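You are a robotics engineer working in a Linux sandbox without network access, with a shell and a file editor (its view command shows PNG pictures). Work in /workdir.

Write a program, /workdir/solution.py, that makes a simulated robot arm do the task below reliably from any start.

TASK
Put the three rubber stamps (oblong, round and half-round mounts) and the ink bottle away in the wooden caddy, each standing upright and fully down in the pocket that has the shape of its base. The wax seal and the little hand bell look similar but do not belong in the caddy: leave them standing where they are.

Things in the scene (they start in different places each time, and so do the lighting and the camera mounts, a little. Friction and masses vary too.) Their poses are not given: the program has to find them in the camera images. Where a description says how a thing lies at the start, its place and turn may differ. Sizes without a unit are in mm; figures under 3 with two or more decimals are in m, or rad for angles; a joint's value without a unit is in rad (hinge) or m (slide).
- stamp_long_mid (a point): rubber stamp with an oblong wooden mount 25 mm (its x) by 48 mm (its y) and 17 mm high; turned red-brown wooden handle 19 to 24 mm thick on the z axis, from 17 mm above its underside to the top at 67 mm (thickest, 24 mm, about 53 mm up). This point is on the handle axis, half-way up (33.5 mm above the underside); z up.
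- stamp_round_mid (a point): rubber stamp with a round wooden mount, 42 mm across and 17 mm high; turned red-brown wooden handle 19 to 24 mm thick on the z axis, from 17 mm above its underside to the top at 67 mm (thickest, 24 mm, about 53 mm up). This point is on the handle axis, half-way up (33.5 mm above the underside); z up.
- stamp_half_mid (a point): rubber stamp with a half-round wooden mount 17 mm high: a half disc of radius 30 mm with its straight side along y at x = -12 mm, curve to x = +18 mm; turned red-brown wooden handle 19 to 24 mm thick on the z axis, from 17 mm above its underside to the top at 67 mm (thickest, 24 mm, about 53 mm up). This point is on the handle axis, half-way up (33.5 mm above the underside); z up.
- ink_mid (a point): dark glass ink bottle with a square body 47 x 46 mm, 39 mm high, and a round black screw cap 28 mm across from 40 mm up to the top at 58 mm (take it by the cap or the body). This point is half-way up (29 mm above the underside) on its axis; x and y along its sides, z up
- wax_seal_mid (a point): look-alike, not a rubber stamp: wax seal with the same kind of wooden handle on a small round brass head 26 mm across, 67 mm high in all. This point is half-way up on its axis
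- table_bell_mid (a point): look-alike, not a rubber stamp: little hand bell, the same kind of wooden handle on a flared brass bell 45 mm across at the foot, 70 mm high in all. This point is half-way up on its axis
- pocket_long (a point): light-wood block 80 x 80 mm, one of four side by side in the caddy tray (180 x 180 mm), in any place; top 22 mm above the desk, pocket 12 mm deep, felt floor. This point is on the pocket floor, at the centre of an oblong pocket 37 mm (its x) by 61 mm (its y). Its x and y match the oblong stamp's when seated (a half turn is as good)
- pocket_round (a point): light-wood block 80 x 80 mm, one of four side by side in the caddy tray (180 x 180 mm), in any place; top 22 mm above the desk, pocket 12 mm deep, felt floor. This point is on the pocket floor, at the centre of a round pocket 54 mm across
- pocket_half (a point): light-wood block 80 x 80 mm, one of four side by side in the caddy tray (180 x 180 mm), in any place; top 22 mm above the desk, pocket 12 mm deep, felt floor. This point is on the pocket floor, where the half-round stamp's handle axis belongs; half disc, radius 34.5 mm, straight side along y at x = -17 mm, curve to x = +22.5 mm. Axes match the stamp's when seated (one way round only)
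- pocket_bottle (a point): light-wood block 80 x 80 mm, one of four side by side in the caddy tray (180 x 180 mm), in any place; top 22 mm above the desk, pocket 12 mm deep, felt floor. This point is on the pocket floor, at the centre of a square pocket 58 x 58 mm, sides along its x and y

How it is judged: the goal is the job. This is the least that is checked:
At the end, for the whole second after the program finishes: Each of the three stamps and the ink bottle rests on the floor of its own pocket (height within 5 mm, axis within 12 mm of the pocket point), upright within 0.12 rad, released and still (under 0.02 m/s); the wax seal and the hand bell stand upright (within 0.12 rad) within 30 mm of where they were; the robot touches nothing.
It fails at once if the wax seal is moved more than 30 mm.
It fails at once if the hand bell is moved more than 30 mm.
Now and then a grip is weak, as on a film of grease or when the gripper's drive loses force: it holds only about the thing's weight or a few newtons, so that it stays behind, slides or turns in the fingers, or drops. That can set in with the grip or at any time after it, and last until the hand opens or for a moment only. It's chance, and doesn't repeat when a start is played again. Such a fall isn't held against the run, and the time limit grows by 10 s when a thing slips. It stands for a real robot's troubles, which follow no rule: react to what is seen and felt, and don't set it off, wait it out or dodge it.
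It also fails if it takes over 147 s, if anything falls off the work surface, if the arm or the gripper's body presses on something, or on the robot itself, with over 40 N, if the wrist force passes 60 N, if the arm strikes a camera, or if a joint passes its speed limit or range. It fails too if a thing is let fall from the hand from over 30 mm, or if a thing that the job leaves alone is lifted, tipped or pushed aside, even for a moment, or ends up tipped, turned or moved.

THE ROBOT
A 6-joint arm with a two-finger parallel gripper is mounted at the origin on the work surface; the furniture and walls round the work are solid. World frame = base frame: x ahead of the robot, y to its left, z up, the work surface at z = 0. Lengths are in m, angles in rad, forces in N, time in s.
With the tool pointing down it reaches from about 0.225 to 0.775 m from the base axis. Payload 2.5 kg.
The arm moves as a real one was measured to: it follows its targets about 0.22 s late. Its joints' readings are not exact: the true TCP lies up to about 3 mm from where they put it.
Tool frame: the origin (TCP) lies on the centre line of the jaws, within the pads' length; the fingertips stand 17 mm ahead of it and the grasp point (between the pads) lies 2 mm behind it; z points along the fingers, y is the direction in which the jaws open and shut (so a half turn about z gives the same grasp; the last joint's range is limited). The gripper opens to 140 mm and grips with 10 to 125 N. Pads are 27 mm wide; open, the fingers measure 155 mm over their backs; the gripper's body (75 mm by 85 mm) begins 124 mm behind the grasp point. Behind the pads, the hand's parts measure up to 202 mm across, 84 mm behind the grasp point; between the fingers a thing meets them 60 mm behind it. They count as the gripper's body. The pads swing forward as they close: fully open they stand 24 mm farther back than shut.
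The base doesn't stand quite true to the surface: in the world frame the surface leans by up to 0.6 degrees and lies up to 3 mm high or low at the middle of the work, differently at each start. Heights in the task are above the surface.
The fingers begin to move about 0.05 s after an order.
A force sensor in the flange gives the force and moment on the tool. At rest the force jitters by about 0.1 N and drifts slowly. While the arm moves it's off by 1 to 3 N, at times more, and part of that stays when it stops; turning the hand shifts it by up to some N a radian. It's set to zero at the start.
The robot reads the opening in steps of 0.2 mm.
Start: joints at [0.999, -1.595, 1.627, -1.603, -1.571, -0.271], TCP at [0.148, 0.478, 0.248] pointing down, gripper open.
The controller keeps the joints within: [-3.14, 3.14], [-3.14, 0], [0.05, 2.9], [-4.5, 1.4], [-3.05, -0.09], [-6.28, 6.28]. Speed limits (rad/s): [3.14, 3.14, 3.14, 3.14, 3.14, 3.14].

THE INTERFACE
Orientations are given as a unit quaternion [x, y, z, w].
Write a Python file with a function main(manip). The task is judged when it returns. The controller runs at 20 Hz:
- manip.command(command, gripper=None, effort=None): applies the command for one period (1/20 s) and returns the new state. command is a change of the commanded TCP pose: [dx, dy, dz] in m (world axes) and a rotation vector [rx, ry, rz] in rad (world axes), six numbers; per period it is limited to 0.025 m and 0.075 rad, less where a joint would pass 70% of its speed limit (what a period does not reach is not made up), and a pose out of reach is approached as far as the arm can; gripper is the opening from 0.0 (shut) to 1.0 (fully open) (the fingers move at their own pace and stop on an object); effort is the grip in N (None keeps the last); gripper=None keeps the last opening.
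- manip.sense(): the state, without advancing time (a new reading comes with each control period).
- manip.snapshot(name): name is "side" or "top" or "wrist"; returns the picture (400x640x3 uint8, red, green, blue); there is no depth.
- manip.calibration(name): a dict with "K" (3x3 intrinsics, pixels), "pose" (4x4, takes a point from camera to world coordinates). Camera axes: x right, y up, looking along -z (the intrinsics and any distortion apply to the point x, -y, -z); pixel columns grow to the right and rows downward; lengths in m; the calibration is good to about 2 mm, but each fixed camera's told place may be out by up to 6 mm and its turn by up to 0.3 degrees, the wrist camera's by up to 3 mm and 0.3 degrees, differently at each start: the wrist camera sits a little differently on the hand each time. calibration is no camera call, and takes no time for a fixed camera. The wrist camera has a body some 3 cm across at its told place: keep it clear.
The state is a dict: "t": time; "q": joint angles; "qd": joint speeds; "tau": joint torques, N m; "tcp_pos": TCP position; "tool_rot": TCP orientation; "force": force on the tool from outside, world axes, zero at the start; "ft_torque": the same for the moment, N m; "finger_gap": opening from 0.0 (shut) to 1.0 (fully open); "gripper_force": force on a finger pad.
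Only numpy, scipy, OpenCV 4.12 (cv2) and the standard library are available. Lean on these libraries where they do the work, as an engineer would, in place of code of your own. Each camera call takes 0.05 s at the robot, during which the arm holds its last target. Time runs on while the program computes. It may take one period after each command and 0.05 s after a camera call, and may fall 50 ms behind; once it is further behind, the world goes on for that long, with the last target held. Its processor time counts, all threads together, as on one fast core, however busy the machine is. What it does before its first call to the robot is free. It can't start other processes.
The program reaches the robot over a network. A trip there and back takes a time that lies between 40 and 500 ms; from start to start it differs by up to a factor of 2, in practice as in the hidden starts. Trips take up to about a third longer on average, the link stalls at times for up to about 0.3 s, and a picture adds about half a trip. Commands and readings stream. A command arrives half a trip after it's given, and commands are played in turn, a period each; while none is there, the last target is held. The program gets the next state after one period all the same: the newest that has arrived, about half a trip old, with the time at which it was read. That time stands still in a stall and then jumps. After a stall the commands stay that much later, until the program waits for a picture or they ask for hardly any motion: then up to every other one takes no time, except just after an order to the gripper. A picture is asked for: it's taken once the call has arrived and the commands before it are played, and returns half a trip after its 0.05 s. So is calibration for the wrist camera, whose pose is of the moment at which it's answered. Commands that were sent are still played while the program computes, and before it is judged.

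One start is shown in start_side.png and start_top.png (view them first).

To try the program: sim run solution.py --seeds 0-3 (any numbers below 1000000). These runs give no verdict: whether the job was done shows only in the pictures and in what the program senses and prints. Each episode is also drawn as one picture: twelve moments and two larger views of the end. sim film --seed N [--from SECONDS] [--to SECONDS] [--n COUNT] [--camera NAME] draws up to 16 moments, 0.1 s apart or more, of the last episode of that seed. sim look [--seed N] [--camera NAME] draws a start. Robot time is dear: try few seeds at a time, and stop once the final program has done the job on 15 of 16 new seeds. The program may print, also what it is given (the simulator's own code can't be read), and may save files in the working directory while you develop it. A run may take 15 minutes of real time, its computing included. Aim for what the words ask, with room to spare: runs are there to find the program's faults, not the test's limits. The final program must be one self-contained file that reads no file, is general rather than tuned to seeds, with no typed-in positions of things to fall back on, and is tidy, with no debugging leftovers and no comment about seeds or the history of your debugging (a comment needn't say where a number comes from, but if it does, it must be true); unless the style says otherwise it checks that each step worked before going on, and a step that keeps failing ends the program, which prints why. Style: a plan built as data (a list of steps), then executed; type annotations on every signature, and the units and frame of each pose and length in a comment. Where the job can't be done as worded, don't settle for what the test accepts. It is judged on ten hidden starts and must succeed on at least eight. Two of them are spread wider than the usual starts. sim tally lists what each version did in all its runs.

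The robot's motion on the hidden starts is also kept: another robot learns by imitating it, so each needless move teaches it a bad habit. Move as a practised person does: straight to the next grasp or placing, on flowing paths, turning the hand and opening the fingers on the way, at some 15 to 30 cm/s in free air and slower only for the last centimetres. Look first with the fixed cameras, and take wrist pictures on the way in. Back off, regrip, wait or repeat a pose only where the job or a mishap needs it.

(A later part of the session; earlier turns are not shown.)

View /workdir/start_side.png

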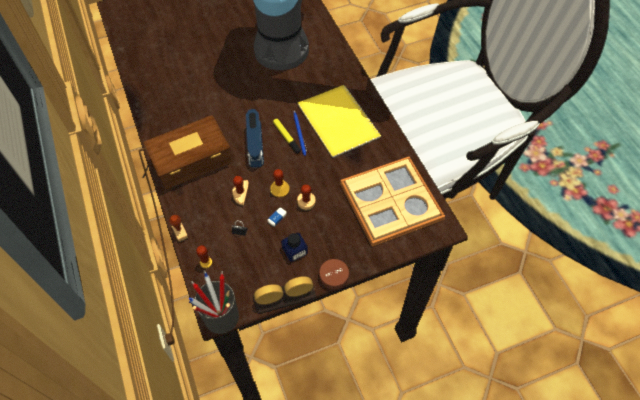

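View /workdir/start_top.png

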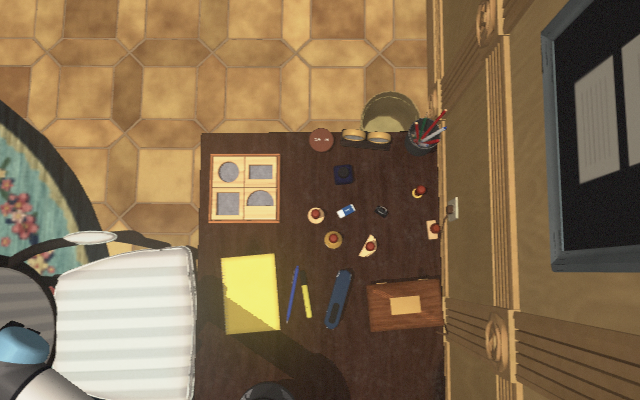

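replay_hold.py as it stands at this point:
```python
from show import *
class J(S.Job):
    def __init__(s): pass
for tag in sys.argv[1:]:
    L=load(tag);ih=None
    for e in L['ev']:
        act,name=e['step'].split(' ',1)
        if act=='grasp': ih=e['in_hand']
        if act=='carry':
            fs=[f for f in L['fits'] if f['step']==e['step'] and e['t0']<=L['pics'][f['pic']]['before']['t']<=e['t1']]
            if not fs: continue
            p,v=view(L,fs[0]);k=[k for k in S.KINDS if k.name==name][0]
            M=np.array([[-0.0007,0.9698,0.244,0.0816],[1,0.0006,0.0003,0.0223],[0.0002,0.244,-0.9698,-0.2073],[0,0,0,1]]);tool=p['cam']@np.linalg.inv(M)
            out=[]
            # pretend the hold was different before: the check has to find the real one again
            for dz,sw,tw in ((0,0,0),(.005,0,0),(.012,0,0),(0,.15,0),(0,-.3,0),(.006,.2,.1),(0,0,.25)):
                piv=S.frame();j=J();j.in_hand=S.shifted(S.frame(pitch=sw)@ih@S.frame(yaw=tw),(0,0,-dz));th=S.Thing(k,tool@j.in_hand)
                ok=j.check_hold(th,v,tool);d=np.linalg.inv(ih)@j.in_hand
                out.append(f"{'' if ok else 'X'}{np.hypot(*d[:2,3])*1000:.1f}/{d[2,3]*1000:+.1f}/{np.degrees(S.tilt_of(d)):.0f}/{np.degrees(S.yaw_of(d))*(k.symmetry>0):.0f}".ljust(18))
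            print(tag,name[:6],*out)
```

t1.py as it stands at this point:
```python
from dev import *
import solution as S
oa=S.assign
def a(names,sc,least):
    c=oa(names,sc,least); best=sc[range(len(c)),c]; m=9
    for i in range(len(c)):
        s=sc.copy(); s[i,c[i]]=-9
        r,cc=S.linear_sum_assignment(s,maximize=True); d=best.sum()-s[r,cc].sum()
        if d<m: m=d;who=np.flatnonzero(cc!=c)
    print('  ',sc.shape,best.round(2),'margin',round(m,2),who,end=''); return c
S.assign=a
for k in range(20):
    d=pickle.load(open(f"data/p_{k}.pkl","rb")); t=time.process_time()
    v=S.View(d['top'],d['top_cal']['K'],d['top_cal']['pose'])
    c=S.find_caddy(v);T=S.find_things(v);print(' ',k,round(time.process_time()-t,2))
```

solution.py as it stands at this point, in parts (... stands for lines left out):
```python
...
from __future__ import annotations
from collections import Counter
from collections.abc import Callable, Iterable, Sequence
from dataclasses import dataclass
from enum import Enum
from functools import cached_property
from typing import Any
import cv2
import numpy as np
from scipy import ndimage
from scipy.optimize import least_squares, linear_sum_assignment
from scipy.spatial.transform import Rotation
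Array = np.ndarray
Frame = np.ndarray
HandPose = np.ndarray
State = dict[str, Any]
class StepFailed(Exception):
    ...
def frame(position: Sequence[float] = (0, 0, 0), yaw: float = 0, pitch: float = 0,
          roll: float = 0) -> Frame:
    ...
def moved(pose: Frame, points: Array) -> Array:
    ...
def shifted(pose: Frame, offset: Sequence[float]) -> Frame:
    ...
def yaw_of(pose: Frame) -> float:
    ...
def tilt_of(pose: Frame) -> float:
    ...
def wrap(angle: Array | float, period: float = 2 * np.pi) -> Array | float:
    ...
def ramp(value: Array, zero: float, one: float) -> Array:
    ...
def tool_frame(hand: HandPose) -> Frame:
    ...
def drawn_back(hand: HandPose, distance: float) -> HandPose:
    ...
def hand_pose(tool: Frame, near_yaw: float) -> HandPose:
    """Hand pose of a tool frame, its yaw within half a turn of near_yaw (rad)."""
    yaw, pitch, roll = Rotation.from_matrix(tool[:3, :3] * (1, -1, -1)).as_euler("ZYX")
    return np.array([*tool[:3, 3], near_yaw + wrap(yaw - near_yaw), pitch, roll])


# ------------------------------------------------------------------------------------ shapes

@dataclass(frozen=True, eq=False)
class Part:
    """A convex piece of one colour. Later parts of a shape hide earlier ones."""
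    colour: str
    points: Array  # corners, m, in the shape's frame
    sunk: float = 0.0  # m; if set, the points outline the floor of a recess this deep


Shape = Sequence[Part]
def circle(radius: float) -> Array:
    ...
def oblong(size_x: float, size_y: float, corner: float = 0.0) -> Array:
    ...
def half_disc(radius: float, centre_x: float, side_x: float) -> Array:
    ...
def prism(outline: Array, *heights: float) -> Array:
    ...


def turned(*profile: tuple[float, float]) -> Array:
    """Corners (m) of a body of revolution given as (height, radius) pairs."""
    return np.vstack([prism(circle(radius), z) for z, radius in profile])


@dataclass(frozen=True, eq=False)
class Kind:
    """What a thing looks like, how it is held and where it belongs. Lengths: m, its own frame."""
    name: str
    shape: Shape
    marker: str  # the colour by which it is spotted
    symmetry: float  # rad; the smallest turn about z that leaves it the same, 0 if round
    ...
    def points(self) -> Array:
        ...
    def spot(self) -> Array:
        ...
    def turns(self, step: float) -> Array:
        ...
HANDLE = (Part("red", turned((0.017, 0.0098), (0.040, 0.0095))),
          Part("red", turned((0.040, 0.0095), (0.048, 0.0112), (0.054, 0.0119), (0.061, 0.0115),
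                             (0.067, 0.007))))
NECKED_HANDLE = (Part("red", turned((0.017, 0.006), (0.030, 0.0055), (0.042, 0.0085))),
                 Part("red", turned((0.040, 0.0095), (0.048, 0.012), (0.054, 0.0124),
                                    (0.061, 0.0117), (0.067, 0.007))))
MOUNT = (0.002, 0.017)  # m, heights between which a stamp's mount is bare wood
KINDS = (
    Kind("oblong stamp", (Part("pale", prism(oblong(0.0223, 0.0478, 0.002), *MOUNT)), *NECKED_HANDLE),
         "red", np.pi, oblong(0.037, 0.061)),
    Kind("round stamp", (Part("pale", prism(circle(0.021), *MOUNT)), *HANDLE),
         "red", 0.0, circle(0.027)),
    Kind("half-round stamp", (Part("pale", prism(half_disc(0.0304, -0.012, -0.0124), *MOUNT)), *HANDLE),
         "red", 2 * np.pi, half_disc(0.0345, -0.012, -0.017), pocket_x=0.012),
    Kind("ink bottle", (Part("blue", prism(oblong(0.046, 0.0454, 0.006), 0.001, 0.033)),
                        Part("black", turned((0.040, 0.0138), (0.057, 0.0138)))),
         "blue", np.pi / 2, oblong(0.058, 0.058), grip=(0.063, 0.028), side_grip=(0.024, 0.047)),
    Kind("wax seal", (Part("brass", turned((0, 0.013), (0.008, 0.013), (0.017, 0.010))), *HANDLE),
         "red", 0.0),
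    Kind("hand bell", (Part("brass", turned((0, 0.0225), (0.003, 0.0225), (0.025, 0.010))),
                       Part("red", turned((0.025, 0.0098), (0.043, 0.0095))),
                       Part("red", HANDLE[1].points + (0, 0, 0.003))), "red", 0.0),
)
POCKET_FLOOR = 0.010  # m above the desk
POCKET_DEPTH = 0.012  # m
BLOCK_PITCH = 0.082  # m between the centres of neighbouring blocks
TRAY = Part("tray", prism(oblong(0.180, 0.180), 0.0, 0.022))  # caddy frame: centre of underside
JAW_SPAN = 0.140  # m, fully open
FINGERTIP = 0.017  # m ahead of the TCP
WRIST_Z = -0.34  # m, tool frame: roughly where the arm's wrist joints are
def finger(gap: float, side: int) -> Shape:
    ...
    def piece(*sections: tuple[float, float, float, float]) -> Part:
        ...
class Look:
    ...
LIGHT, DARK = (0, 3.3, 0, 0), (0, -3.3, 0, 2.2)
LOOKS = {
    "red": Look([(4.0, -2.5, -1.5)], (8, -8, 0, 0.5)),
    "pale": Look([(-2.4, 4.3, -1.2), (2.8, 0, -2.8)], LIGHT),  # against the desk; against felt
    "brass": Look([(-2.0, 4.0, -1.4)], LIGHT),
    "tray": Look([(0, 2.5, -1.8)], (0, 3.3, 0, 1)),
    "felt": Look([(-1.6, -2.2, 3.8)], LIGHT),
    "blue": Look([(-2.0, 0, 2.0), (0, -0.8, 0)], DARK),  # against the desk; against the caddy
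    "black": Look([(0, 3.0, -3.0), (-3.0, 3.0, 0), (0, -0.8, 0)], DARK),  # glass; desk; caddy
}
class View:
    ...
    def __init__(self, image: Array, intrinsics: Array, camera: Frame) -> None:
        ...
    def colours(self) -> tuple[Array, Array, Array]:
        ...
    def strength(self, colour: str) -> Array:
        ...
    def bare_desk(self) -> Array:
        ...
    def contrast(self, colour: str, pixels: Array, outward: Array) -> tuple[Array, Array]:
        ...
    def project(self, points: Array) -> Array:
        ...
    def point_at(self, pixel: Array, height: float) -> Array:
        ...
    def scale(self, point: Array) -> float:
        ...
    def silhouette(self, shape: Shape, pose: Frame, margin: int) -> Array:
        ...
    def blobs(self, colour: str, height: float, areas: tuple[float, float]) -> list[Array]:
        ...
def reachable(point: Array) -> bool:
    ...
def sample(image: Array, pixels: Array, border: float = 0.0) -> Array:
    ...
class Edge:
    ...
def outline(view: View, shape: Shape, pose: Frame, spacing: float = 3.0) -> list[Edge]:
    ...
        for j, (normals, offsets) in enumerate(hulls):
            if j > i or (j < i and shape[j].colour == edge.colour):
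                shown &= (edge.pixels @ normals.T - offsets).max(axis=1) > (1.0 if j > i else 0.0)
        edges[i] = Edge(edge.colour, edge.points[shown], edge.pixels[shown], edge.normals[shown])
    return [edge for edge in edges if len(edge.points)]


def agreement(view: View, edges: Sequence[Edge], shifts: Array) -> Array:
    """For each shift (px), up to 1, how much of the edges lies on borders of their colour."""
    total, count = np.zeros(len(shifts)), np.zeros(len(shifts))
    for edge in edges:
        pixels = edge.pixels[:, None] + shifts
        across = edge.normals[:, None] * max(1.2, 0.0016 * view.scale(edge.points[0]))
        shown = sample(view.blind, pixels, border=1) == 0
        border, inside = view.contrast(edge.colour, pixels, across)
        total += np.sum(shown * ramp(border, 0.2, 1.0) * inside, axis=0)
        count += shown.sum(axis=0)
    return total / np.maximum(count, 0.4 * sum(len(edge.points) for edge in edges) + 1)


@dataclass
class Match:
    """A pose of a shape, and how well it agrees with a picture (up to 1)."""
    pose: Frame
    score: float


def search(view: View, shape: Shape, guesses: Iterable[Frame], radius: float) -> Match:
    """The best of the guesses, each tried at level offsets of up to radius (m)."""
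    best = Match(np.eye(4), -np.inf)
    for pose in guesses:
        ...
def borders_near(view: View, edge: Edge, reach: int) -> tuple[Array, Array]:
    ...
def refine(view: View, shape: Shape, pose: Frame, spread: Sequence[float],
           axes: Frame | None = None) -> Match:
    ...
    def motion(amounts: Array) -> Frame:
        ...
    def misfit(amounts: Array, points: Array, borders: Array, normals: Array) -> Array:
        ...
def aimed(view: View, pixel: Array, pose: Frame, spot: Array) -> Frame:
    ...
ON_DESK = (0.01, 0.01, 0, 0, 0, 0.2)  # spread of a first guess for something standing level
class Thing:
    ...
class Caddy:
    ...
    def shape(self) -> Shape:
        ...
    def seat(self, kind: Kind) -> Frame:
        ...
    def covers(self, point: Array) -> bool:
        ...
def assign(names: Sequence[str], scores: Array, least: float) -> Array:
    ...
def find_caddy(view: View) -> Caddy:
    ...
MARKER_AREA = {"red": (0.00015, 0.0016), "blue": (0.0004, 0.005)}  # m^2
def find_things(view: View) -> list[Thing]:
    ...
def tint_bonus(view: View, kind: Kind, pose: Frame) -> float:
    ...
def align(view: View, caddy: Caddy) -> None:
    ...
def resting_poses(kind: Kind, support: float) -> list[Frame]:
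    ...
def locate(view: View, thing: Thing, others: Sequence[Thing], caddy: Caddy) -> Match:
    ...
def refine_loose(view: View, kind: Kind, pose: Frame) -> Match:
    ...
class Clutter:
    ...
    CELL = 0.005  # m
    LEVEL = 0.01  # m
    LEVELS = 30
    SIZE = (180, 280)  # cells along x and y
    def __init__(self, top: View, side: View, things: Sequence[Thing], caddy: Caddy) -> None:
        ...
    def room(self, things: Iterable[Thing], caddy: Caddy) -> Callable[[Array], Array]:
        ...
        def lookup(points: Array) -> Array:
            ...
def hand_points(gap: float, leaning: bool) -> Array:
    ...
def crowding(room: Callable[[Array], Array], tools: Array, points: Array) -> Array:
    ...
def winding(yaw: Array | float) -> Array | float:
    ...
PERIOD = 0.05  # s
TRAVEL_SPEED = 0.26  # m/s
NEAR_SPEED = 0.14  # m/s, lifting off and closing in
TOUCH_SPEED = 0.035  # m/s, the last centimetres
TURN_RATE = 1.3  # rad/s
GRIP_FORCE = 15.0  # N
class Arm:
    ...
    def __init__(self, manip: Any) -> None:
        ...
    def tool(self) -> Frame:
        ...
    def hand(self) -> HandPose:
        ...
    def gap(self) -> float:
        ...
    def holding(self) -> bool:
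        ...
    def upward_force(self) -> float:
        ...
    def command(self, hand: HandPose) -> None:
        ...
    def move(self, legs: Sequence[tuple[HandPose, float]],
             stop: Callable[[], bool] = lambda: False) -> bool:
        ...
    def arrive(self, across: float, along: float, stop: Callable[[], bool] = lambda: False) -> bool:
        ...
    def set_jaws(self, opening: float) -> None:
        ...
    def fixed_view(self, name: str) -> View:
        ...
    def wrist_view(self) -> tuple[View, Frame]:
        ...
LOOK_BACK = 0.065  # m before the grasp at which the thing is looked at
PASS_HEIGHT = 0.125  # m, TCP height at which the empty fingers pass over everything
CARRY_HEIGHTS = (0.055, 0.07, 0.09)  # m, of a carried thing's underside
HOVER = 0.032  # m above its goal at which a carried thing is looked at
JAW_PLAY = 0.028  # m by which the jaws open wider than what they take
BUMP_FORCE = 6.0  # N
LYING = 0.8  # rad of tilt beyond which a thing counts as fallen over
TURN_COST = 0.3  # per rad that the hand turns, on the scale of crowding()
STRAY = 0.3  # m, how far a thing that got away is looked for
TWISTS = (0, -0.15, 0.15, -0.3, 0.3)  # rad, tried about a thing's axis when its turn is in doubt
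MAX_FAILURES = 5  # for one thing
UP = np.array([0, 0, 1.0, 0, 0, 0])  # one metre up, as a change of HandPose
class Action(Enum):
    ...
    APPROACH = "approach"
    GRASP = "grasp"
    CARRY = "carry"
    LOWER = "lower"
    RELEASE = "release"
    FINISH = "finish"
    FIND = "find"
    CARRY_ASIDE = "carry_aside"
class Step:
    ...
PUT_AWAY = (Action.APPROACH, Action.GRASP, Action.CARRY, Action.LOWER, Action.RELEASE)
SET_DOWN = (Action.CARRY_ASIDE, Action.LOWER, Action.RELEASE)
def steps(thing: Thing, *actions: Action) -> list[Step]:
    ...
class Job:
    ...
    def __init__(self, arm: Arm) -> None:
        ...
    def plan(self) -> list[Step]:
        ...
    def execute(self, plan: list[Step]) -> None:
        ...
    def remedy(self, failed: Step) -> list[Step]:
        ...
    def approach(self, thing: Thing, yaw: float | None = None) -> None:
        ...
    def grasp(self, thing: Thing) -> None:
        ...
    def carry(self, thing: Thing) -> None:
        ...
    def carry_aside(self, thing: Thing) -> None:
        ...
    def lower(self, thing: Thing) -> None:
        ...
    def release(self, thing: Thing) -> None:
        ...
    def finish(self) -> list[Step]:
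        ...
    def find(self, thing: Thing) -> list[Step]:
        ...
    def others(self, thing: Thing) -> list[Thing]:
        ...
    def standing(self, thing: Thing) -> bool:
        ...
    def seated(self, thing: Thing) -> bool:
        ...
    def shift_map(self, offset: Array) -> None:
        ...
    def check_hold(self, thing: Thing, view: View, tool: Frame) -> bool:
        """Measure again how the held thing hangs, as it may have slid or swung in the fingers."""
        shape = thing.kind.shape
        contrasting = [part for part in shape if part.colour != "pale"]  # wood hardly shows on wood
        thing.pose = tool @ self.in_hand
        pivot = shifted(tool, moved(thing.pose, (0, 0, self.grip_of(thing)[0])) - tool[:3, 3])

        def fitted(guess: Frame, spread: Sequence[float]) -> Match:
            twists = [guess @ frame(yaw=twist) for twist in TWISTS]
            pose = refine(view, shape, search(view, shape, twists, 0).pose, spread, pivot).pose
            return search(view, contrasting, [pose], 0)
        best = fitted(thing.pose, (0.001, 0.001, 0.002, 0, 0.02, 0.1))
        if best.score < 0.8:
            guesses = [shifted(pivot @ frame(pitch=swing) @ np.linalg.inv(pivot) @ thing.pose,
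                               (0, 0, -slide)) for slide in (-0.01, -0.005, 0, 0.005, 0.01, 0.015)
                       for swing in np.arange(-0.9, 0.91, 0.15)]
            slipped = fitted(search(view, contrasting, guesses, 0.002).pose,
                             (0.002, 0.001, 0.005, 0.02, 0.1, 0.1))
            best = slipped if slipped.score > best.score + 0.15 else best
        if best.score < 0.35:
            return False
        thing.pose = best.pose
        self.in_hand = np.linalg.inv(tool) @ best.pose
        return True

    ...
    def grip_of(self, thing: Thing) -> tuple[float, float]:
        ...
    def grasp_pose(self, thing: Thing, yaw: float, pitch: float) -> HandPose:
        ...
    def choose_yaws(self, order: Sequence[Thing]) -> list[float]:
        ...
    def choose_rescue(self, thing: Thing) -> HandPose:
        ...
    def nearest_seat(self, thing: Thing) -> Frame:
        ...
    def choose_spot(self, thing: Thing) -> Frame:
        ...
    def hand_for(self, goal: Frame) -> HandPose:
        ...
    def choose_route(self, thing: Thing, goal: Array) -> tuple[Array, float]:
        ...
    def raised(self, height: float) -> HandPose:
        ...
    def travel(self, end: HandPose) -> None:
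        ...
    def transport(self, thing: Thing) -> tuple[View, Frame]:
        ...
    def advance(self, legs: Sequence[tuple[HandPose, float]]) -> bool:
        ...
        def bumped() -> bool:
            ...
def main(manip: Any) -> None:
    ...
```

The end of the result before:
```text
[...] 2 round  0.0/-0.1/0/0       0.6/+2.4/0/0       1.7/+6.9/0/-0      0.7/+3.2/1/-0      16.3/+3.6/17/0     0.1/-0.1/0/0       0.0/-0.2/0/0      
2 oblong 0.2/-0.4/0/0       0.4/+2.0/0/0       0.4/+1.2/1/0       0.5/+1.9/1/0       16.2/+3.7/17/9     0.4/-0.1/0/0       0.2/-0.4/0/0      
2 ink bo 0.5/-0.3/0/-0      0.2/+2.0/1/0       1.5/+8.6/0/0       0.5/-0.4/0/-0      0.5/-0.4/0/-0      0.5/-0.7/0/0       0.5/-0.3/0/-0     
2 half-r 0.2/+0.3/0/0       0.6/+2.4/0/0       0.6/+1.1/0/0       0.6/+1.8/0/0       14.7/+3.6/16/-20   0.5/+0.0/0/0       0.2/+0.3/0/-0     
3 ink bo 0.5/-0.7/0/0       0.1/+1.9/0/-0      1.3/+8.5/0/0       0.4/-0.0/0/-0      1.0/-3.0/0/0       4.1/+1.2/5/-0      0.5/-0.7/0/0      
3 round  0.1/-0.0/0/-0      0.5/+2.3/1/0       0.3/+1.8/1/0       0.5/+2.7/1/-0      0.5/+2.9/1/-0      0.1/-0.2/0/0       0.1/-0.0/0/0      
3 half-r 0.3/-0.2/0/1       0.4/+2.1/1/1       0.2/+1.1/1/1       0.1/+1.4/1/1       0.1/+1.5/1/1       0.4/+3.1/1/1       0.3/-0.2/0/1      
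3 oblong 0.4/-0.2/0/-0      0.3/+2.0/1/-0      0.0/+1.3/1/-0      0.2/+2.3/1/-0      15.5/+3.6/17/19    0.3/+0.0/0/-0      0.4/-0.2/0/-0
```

```bash
cd /workdir; cat > ed.py <<'E'
s=open('solution.py').read()
def rep(a,b):
    global s
    assert s.count(a)>=1,a
    s=s.replace(a,b)
def between(a,b,new):
    global s
    i=s.index(a);j=s.index(b,i);s=s[:i]+new+s[j:]
def save(): open('solution.py','w').write(s)
E
python3 - <<'E'
from ed import *
between("def agreement(","@dataclass\nclass Match",'''def agreement(view: View, edges: Sequence[Edge], shifts: Array) -> Array:
    """For each shift (px), up to 1, how much of the edges lies on borders of their colour.

    Short edges count for more than their length, so that one large part cannot decide alone.
    """
    total, count, whole = np.zeros(len(shifts)), np.zeros(len(shifts)), 1e-9
    for edge in edges:
        weight = max(len(edge.points), 6) ** -0.7
        pixels = edge.pixels[:, None] + shifts
        across = edge.normals[:, None] * max(1.2, 0.0013 * view.scale(edge.points[0]))
        shown = sample(view.blind, pixels, border=1) == 0
        border, inside = view.contrast(edge.colour, pixels, across)
        total += weight * np.sum(shown * ramp(border, 0.2, 1.0) * inside, axis=0)
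        count += weight * shown.sum(axis=0)
        whole += weight * len(edge.points)
    return total / np.maximum(count, 0.4 * whole)


''')
between("        shape = thing.kind.shape\n        contrasting","        thing.pose = best.pose",'''        shape = thing.kind.shape
        contrasting = [part for part in shape if part.colour != "pale"]  # wood hardly shows on wood
        thing.pose = tool @ self.in_hand
        pivot = shifted(tool, moved(thing.pose, (0, 0, self.grip_of(thing)[0])) - tool[:3, 3])

        def fitted(guess: Frame, spread: Sequence[float]) -> Match:
            twists = [guess @ frame(yaw=twist) for twist in TWISTS]
            return refine(view, shape, search(view, shape, twists, 0).pose, spread, pivot)
        best = fitted(thing.pose, (0.001, 0.001, 0.002, 0, 0.02, 0.1))
        if search(view, contrasting, [thing.pose], 0).score < 0.85:
            guesses = [shifted(pivot @ frame(pitch=swing) @ np.linalg.inv(pivot) @ thing.pose,
                               (0, 0, -slide)) for slide in np.arange(-0.012, 0.017, 0.004)
                       for swing in np.arange(-0.72, 0.73, 0.12)]
            slipped = fitted(search(view, contrasting, guesses, 0).pose,
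                             (0.001, 0.001, 0.006, 0.01, 0.1, 0.1))
            drift = np.linalg.norm((best.pose - thing.pose)[:3, 3])
            if slipped.score > best.score + (0.1 if drift < 0.002 else -0.03):
                best = slipped
        if search(view, contrasting, [best.pose], 0).score < 0.35:
            return False
''')
save()
E
python3 replay_hold.py 0 1 2 3; python3 t1.py | cut -c1-160
```

```text
0 half-r 0.7/-0.9/1/-0      0.8/-1.0/1/-0      0.8/-1.1/1/-0      0.8/-1.1/1/-0      0.7/-0.7/1/-0      0.8/-0.9/1/-0      0.7/-0.9/1/-0     
0 ink bo 1.0/-1.7/1/0       1.3/-2.9/1/0       1.3/-2.7/1/0       1.2/-2.8/1/0       1.2/-2.3/1/0       1.3/-2.6/1/1       1.2/-2.6/1/0      
0 round  0.1/-0.4/0/-0      0.1/-0.4/0/-0      0.1/-0.5/0/-0      0.1/-0.5/0/0       0.1/-0.3/0/0       0.1/-0.2/0/0       0.1/-0.3/0/0      
0 oblong 0.2/-0.4/0/3       0.2/-0.4/0/2       0.1/-0.5/0/2       0.2/-0.4/0/2       15.9/+3.2/17/20    0.2/-0.0/0/3       0.2/-0.3/0/3      
1 oblong 0.2/+0.0/0/0       0.3/+0.2/0/0       0.3/+0.1/0/0       0.3/-0.1/0/0       15.6/+4.1/17/18    0.3/+0.0/0/0       0.2/+0.0/0/-0     
1 round  0.7/+0.7/0/-0      0.9/+0.7/1/-0      0.9/+0.8/1/-0      0.8/+0.4/1/-0      1.0/+1.5/0/0       0.9/+0.8/1/-0      0.7/+0.7/0/0      
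1 half-r 0.2/-0.1/0/1       0.3/-0.1/0/1       0.3/-0.3/0/1       0.3/-0.5/0/1       0.4/+0.6/1/2       0.4/-0.1/0/2       0.3/-0.0/0/1      
1 ink bo 0.3/-0.3/0/-0      0.3/-0.4/0/-0      0.3/-0.5/0/-0      0.3/-0.4/0/-0      0.4/-0.6/0/-1      0.3/-0.2/0/-1      0.2/-0.3/0/-1     
1 ink bo 1.7/+0.8/2/-1      5.4/-0.2/7/1       4.9/+2.2/7/1       2.7/+1.0/3/-0      2.7/+0.8/3/-0      5.1/+1.7/7/1       1.8/+0.9/2/-1     
2 round  0.0/-0.1/0/0       0.1/+0.0/0/0       0.0/-0.1/0/0       0.0/-0.2/0/-0      0.0/+0.1/0/0       0.0/+0.2/0/0       0.0/-0.1/0/-0     
2 oblong 0.2/-0.4/0/0       0.4/-0.5/0/0       0.3/-0.3/0/0       0.3/-0.2/0/0       16.2/+3.7/17/9     0.3/+0.1/0/1       0.2/-0.4/0/0      
2 ink bo 0.5/-0.3/0/-0      0.5/-0.2/0/-0      0.5/-0.4/0/-0      0.4/+0.2/0/-0      0.5/-0.2/0/-0      0.5/-0.2/0/-0      0.5/-0.3/0/-0     
2 half-r 0.2/+0.3/0/0       0.4/+0.3/0/0       0.4/+0.2/0/0       0.4/+0.1/0/0       0.3/+0.7/0/0       0.4/+0.3/0/0       0.2/+0.3/0/-0     
3 ink bo 0.5/-0.7/0/0       0.6/-1.0/0/0       0.6/-1.1/0/0       0.5/-0.4/0/0       0.8/-1.5/0/-0      0.7/-0.6/1/-0      0.5/-0.7/0/-0     
3 round  0.1/-0.0/0/-0      0.1/+0.1/0/-0      0.1/-0.0/0/-0      0.1/-0.2/0/0       0.1/+0.3/0/-0      0.1/+0.2/0/0       0.1/-0.0/0/0      
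3 half-r 0.3/-0.2/0/1       0.3/-0.2/0/1       0.3/-0.3/0/1       0.3/-0.4/0/1       0.1/+0.7/1/1       0.3/+0.2/0/1       0.3/-0.2/0/1      
3 oblong 0.4/-0.2/0/-0      0.3/-0.1/0/-0      0.4/-0.2/0/-0      0.4/-0.1/0/-0      0.1/+0.8/1/-0      0.4/-0.1/0/-0      0.4/-0.2/0/-0     
   (4, 9) [0.97 1.   1.   1.  ] margin 0.53 [0 2]   (5, 8) [0.98 1.07 1.05 0.94 1.06] margin 0.32 [0 2]   (1, 3) [0.99] margin 0.71 [0]  0 0.51
   (4, 9) [0.96 1.   0.99 0.96] margin 0.53 [0 2]   (5, 9) [1.05 1.04 1.04 0.95 0.98] margin 0.39 [1 4]   (1, 6) [0.94] margin 0.52 [0]  1 0.58
   (4, 13) [0.98 1.   0.99 0.95] margin 0.5 [0 2]   (5, 10) [1.07 1.1  1.09 0.95 1.01] margin 0.36 [0 2]   (1, 4) [0.94] margin 0.65 [0]  2 0.64
   (4, 10) [0.96 0.99 0.97 0.93] margin 0.57 [0 2]   (5, 9) [1.07 1.11 1.1  0.91 1.03] margin 0.44 [1]   (1, 4) [0.99] margin 0.69 [0]  3 0.56
   (4, 12) [0.93 0.99 0.97 0.94] margin 0.55 [0 2]   (5, 12) [1.1  1.14 1.08 1.02 1.09] margin 0.27 [0 2]   (1, 4) [0.95] margin 0.63 [0]  4 0.73
   (4, 10) [0.76 0.89 0.75 0.77] margin 0.43 [0 2]   (5, 9) [1.12 1.15 1.15 1.04 1.02] margin 0.41 [0 2]   (1, 7) [0.98] margin 0.57 [0]  5 0.61
   (4, 10) [0.87 0.99 0.92 0.81] margin 0.58 [0 2]   (5, 18) [1.13 1.12 1.1  0.75 0.87] margin 0.34 [3]   (1, 6) [0.85] margin 0.5 [0]  6 0.94
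   (4, 9) [0.85 1.   0.9  0.85] margin 0.37 [0 2]   (5, 13) [1.03 1.09 1.1  0.99 1.08] margin 0.35 [0 2]   (1, 8) [0.95] margin 0.53 [0]  7 0.78
   (4, 8) [0.69 0.9  0.85 0.79] margin 0.42 [0 2]   (5, 10) [1.09 1.11 1.09 1.04 1.09] margin 0.36 [0 2]   (1, 5) [0.97] margin 0.56 [0]  8 0.62
   (4, 7) [0.83 0.98 0.85 0.83] margin 0.44 [0 2]   (5, 8) [1.09 1.1  1.11 0.95 1.04] margin 0.47 [1 4]   (1, 5) [1.] margin 0.6 [0]  9 0.49
   (4, 10) [0.95 1.   0.96 0.96] margin 0.5 [0 2]   (5, 8) [1.1  1.09 1.1  1.   1.01] margin 0.45 [0 2]   (1, 6) [0.85] margin 0.52 [0]  10 0.53
   (4, 12) [0.96 1.   0.99 0.97] margin 0.5 [0 2]   (5, 12) [1.09 1.08 1.07 1.   1.06] margin 0.32 [0 2]   (1, 5) [0.94] margin 0.51 [0]  11 0.73
   (4, 10) [0.93 1.   0.93 0.88] margin 0.43 [0 2]   (5, 12) [1.11 1.12 1.09 0.93 1.03] margin 0.4 [0 2]   (1, 5) [0.97] margin 0.62 [0]  12 0.7
   (4, 10) [0.89 1.   0.94 0.9 ] margin 0.39 [0 2]   (5, 8) [1.05 1.14 1.09 0.85 0.93] margin 0.46 [0 2]   (1, 3) [0.88] margin 0.61 [0]  13 0.51
   (4, 7) [0.95 1.   0.97 0.95] margin 0.43 [0 2]   (5, 8) [1.02 1.06 1.07 1.07 1.08] margin 0.39 [0]   (1, 3) [0.96] margin 0.68 [0]  14 0.48
   (4, 10) [0.92 0.99 0.94 0.93] margin 0.56 [0 2]   (5, 11) [1.05 1.12 1.1  0.91 0.71] margin 0.4 [1 4]   (1, 7) [0.95] margin 0.68 [0]  15 0.67
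   (4, 11) [0.96 1.   0.93 0.95] margin 0.42 [0 2]   (5, 15) [1.1  1.09 1.08 1.01 1.07] margin 0.38 [0 2]   (1, 5) [0.94] margin 0.54 [0]  16 0.84
   (4, 9) [0.95 1.   0.98 0.92] margin 0.54 [0 2]   (5, 7) [1.05 1.12 1.06 0.91 0.99] margin 0.51 [0]   (1, 2) [0.8] margin 0.51 [0]  17 0.45
   (4, 12) [0.99 1.   0.99 0.96] margin 0.47 [0 2]   (5, 10) [1.06 1.07 1.06 1.03 1.05] margin 0.41 [0]   (1, 3) [0.93] margin 0.61 [0]  18 0.62
   (4, 8) [0.98 1.   0.99 0.98] margin 0.51 [0 2]   (5, 9) [1.09 1.14 1.1  0.97 0.95] margin 0.38 [0 2]   (1, 3) [0.89] margin 0.58 [0]  19 0.54
```

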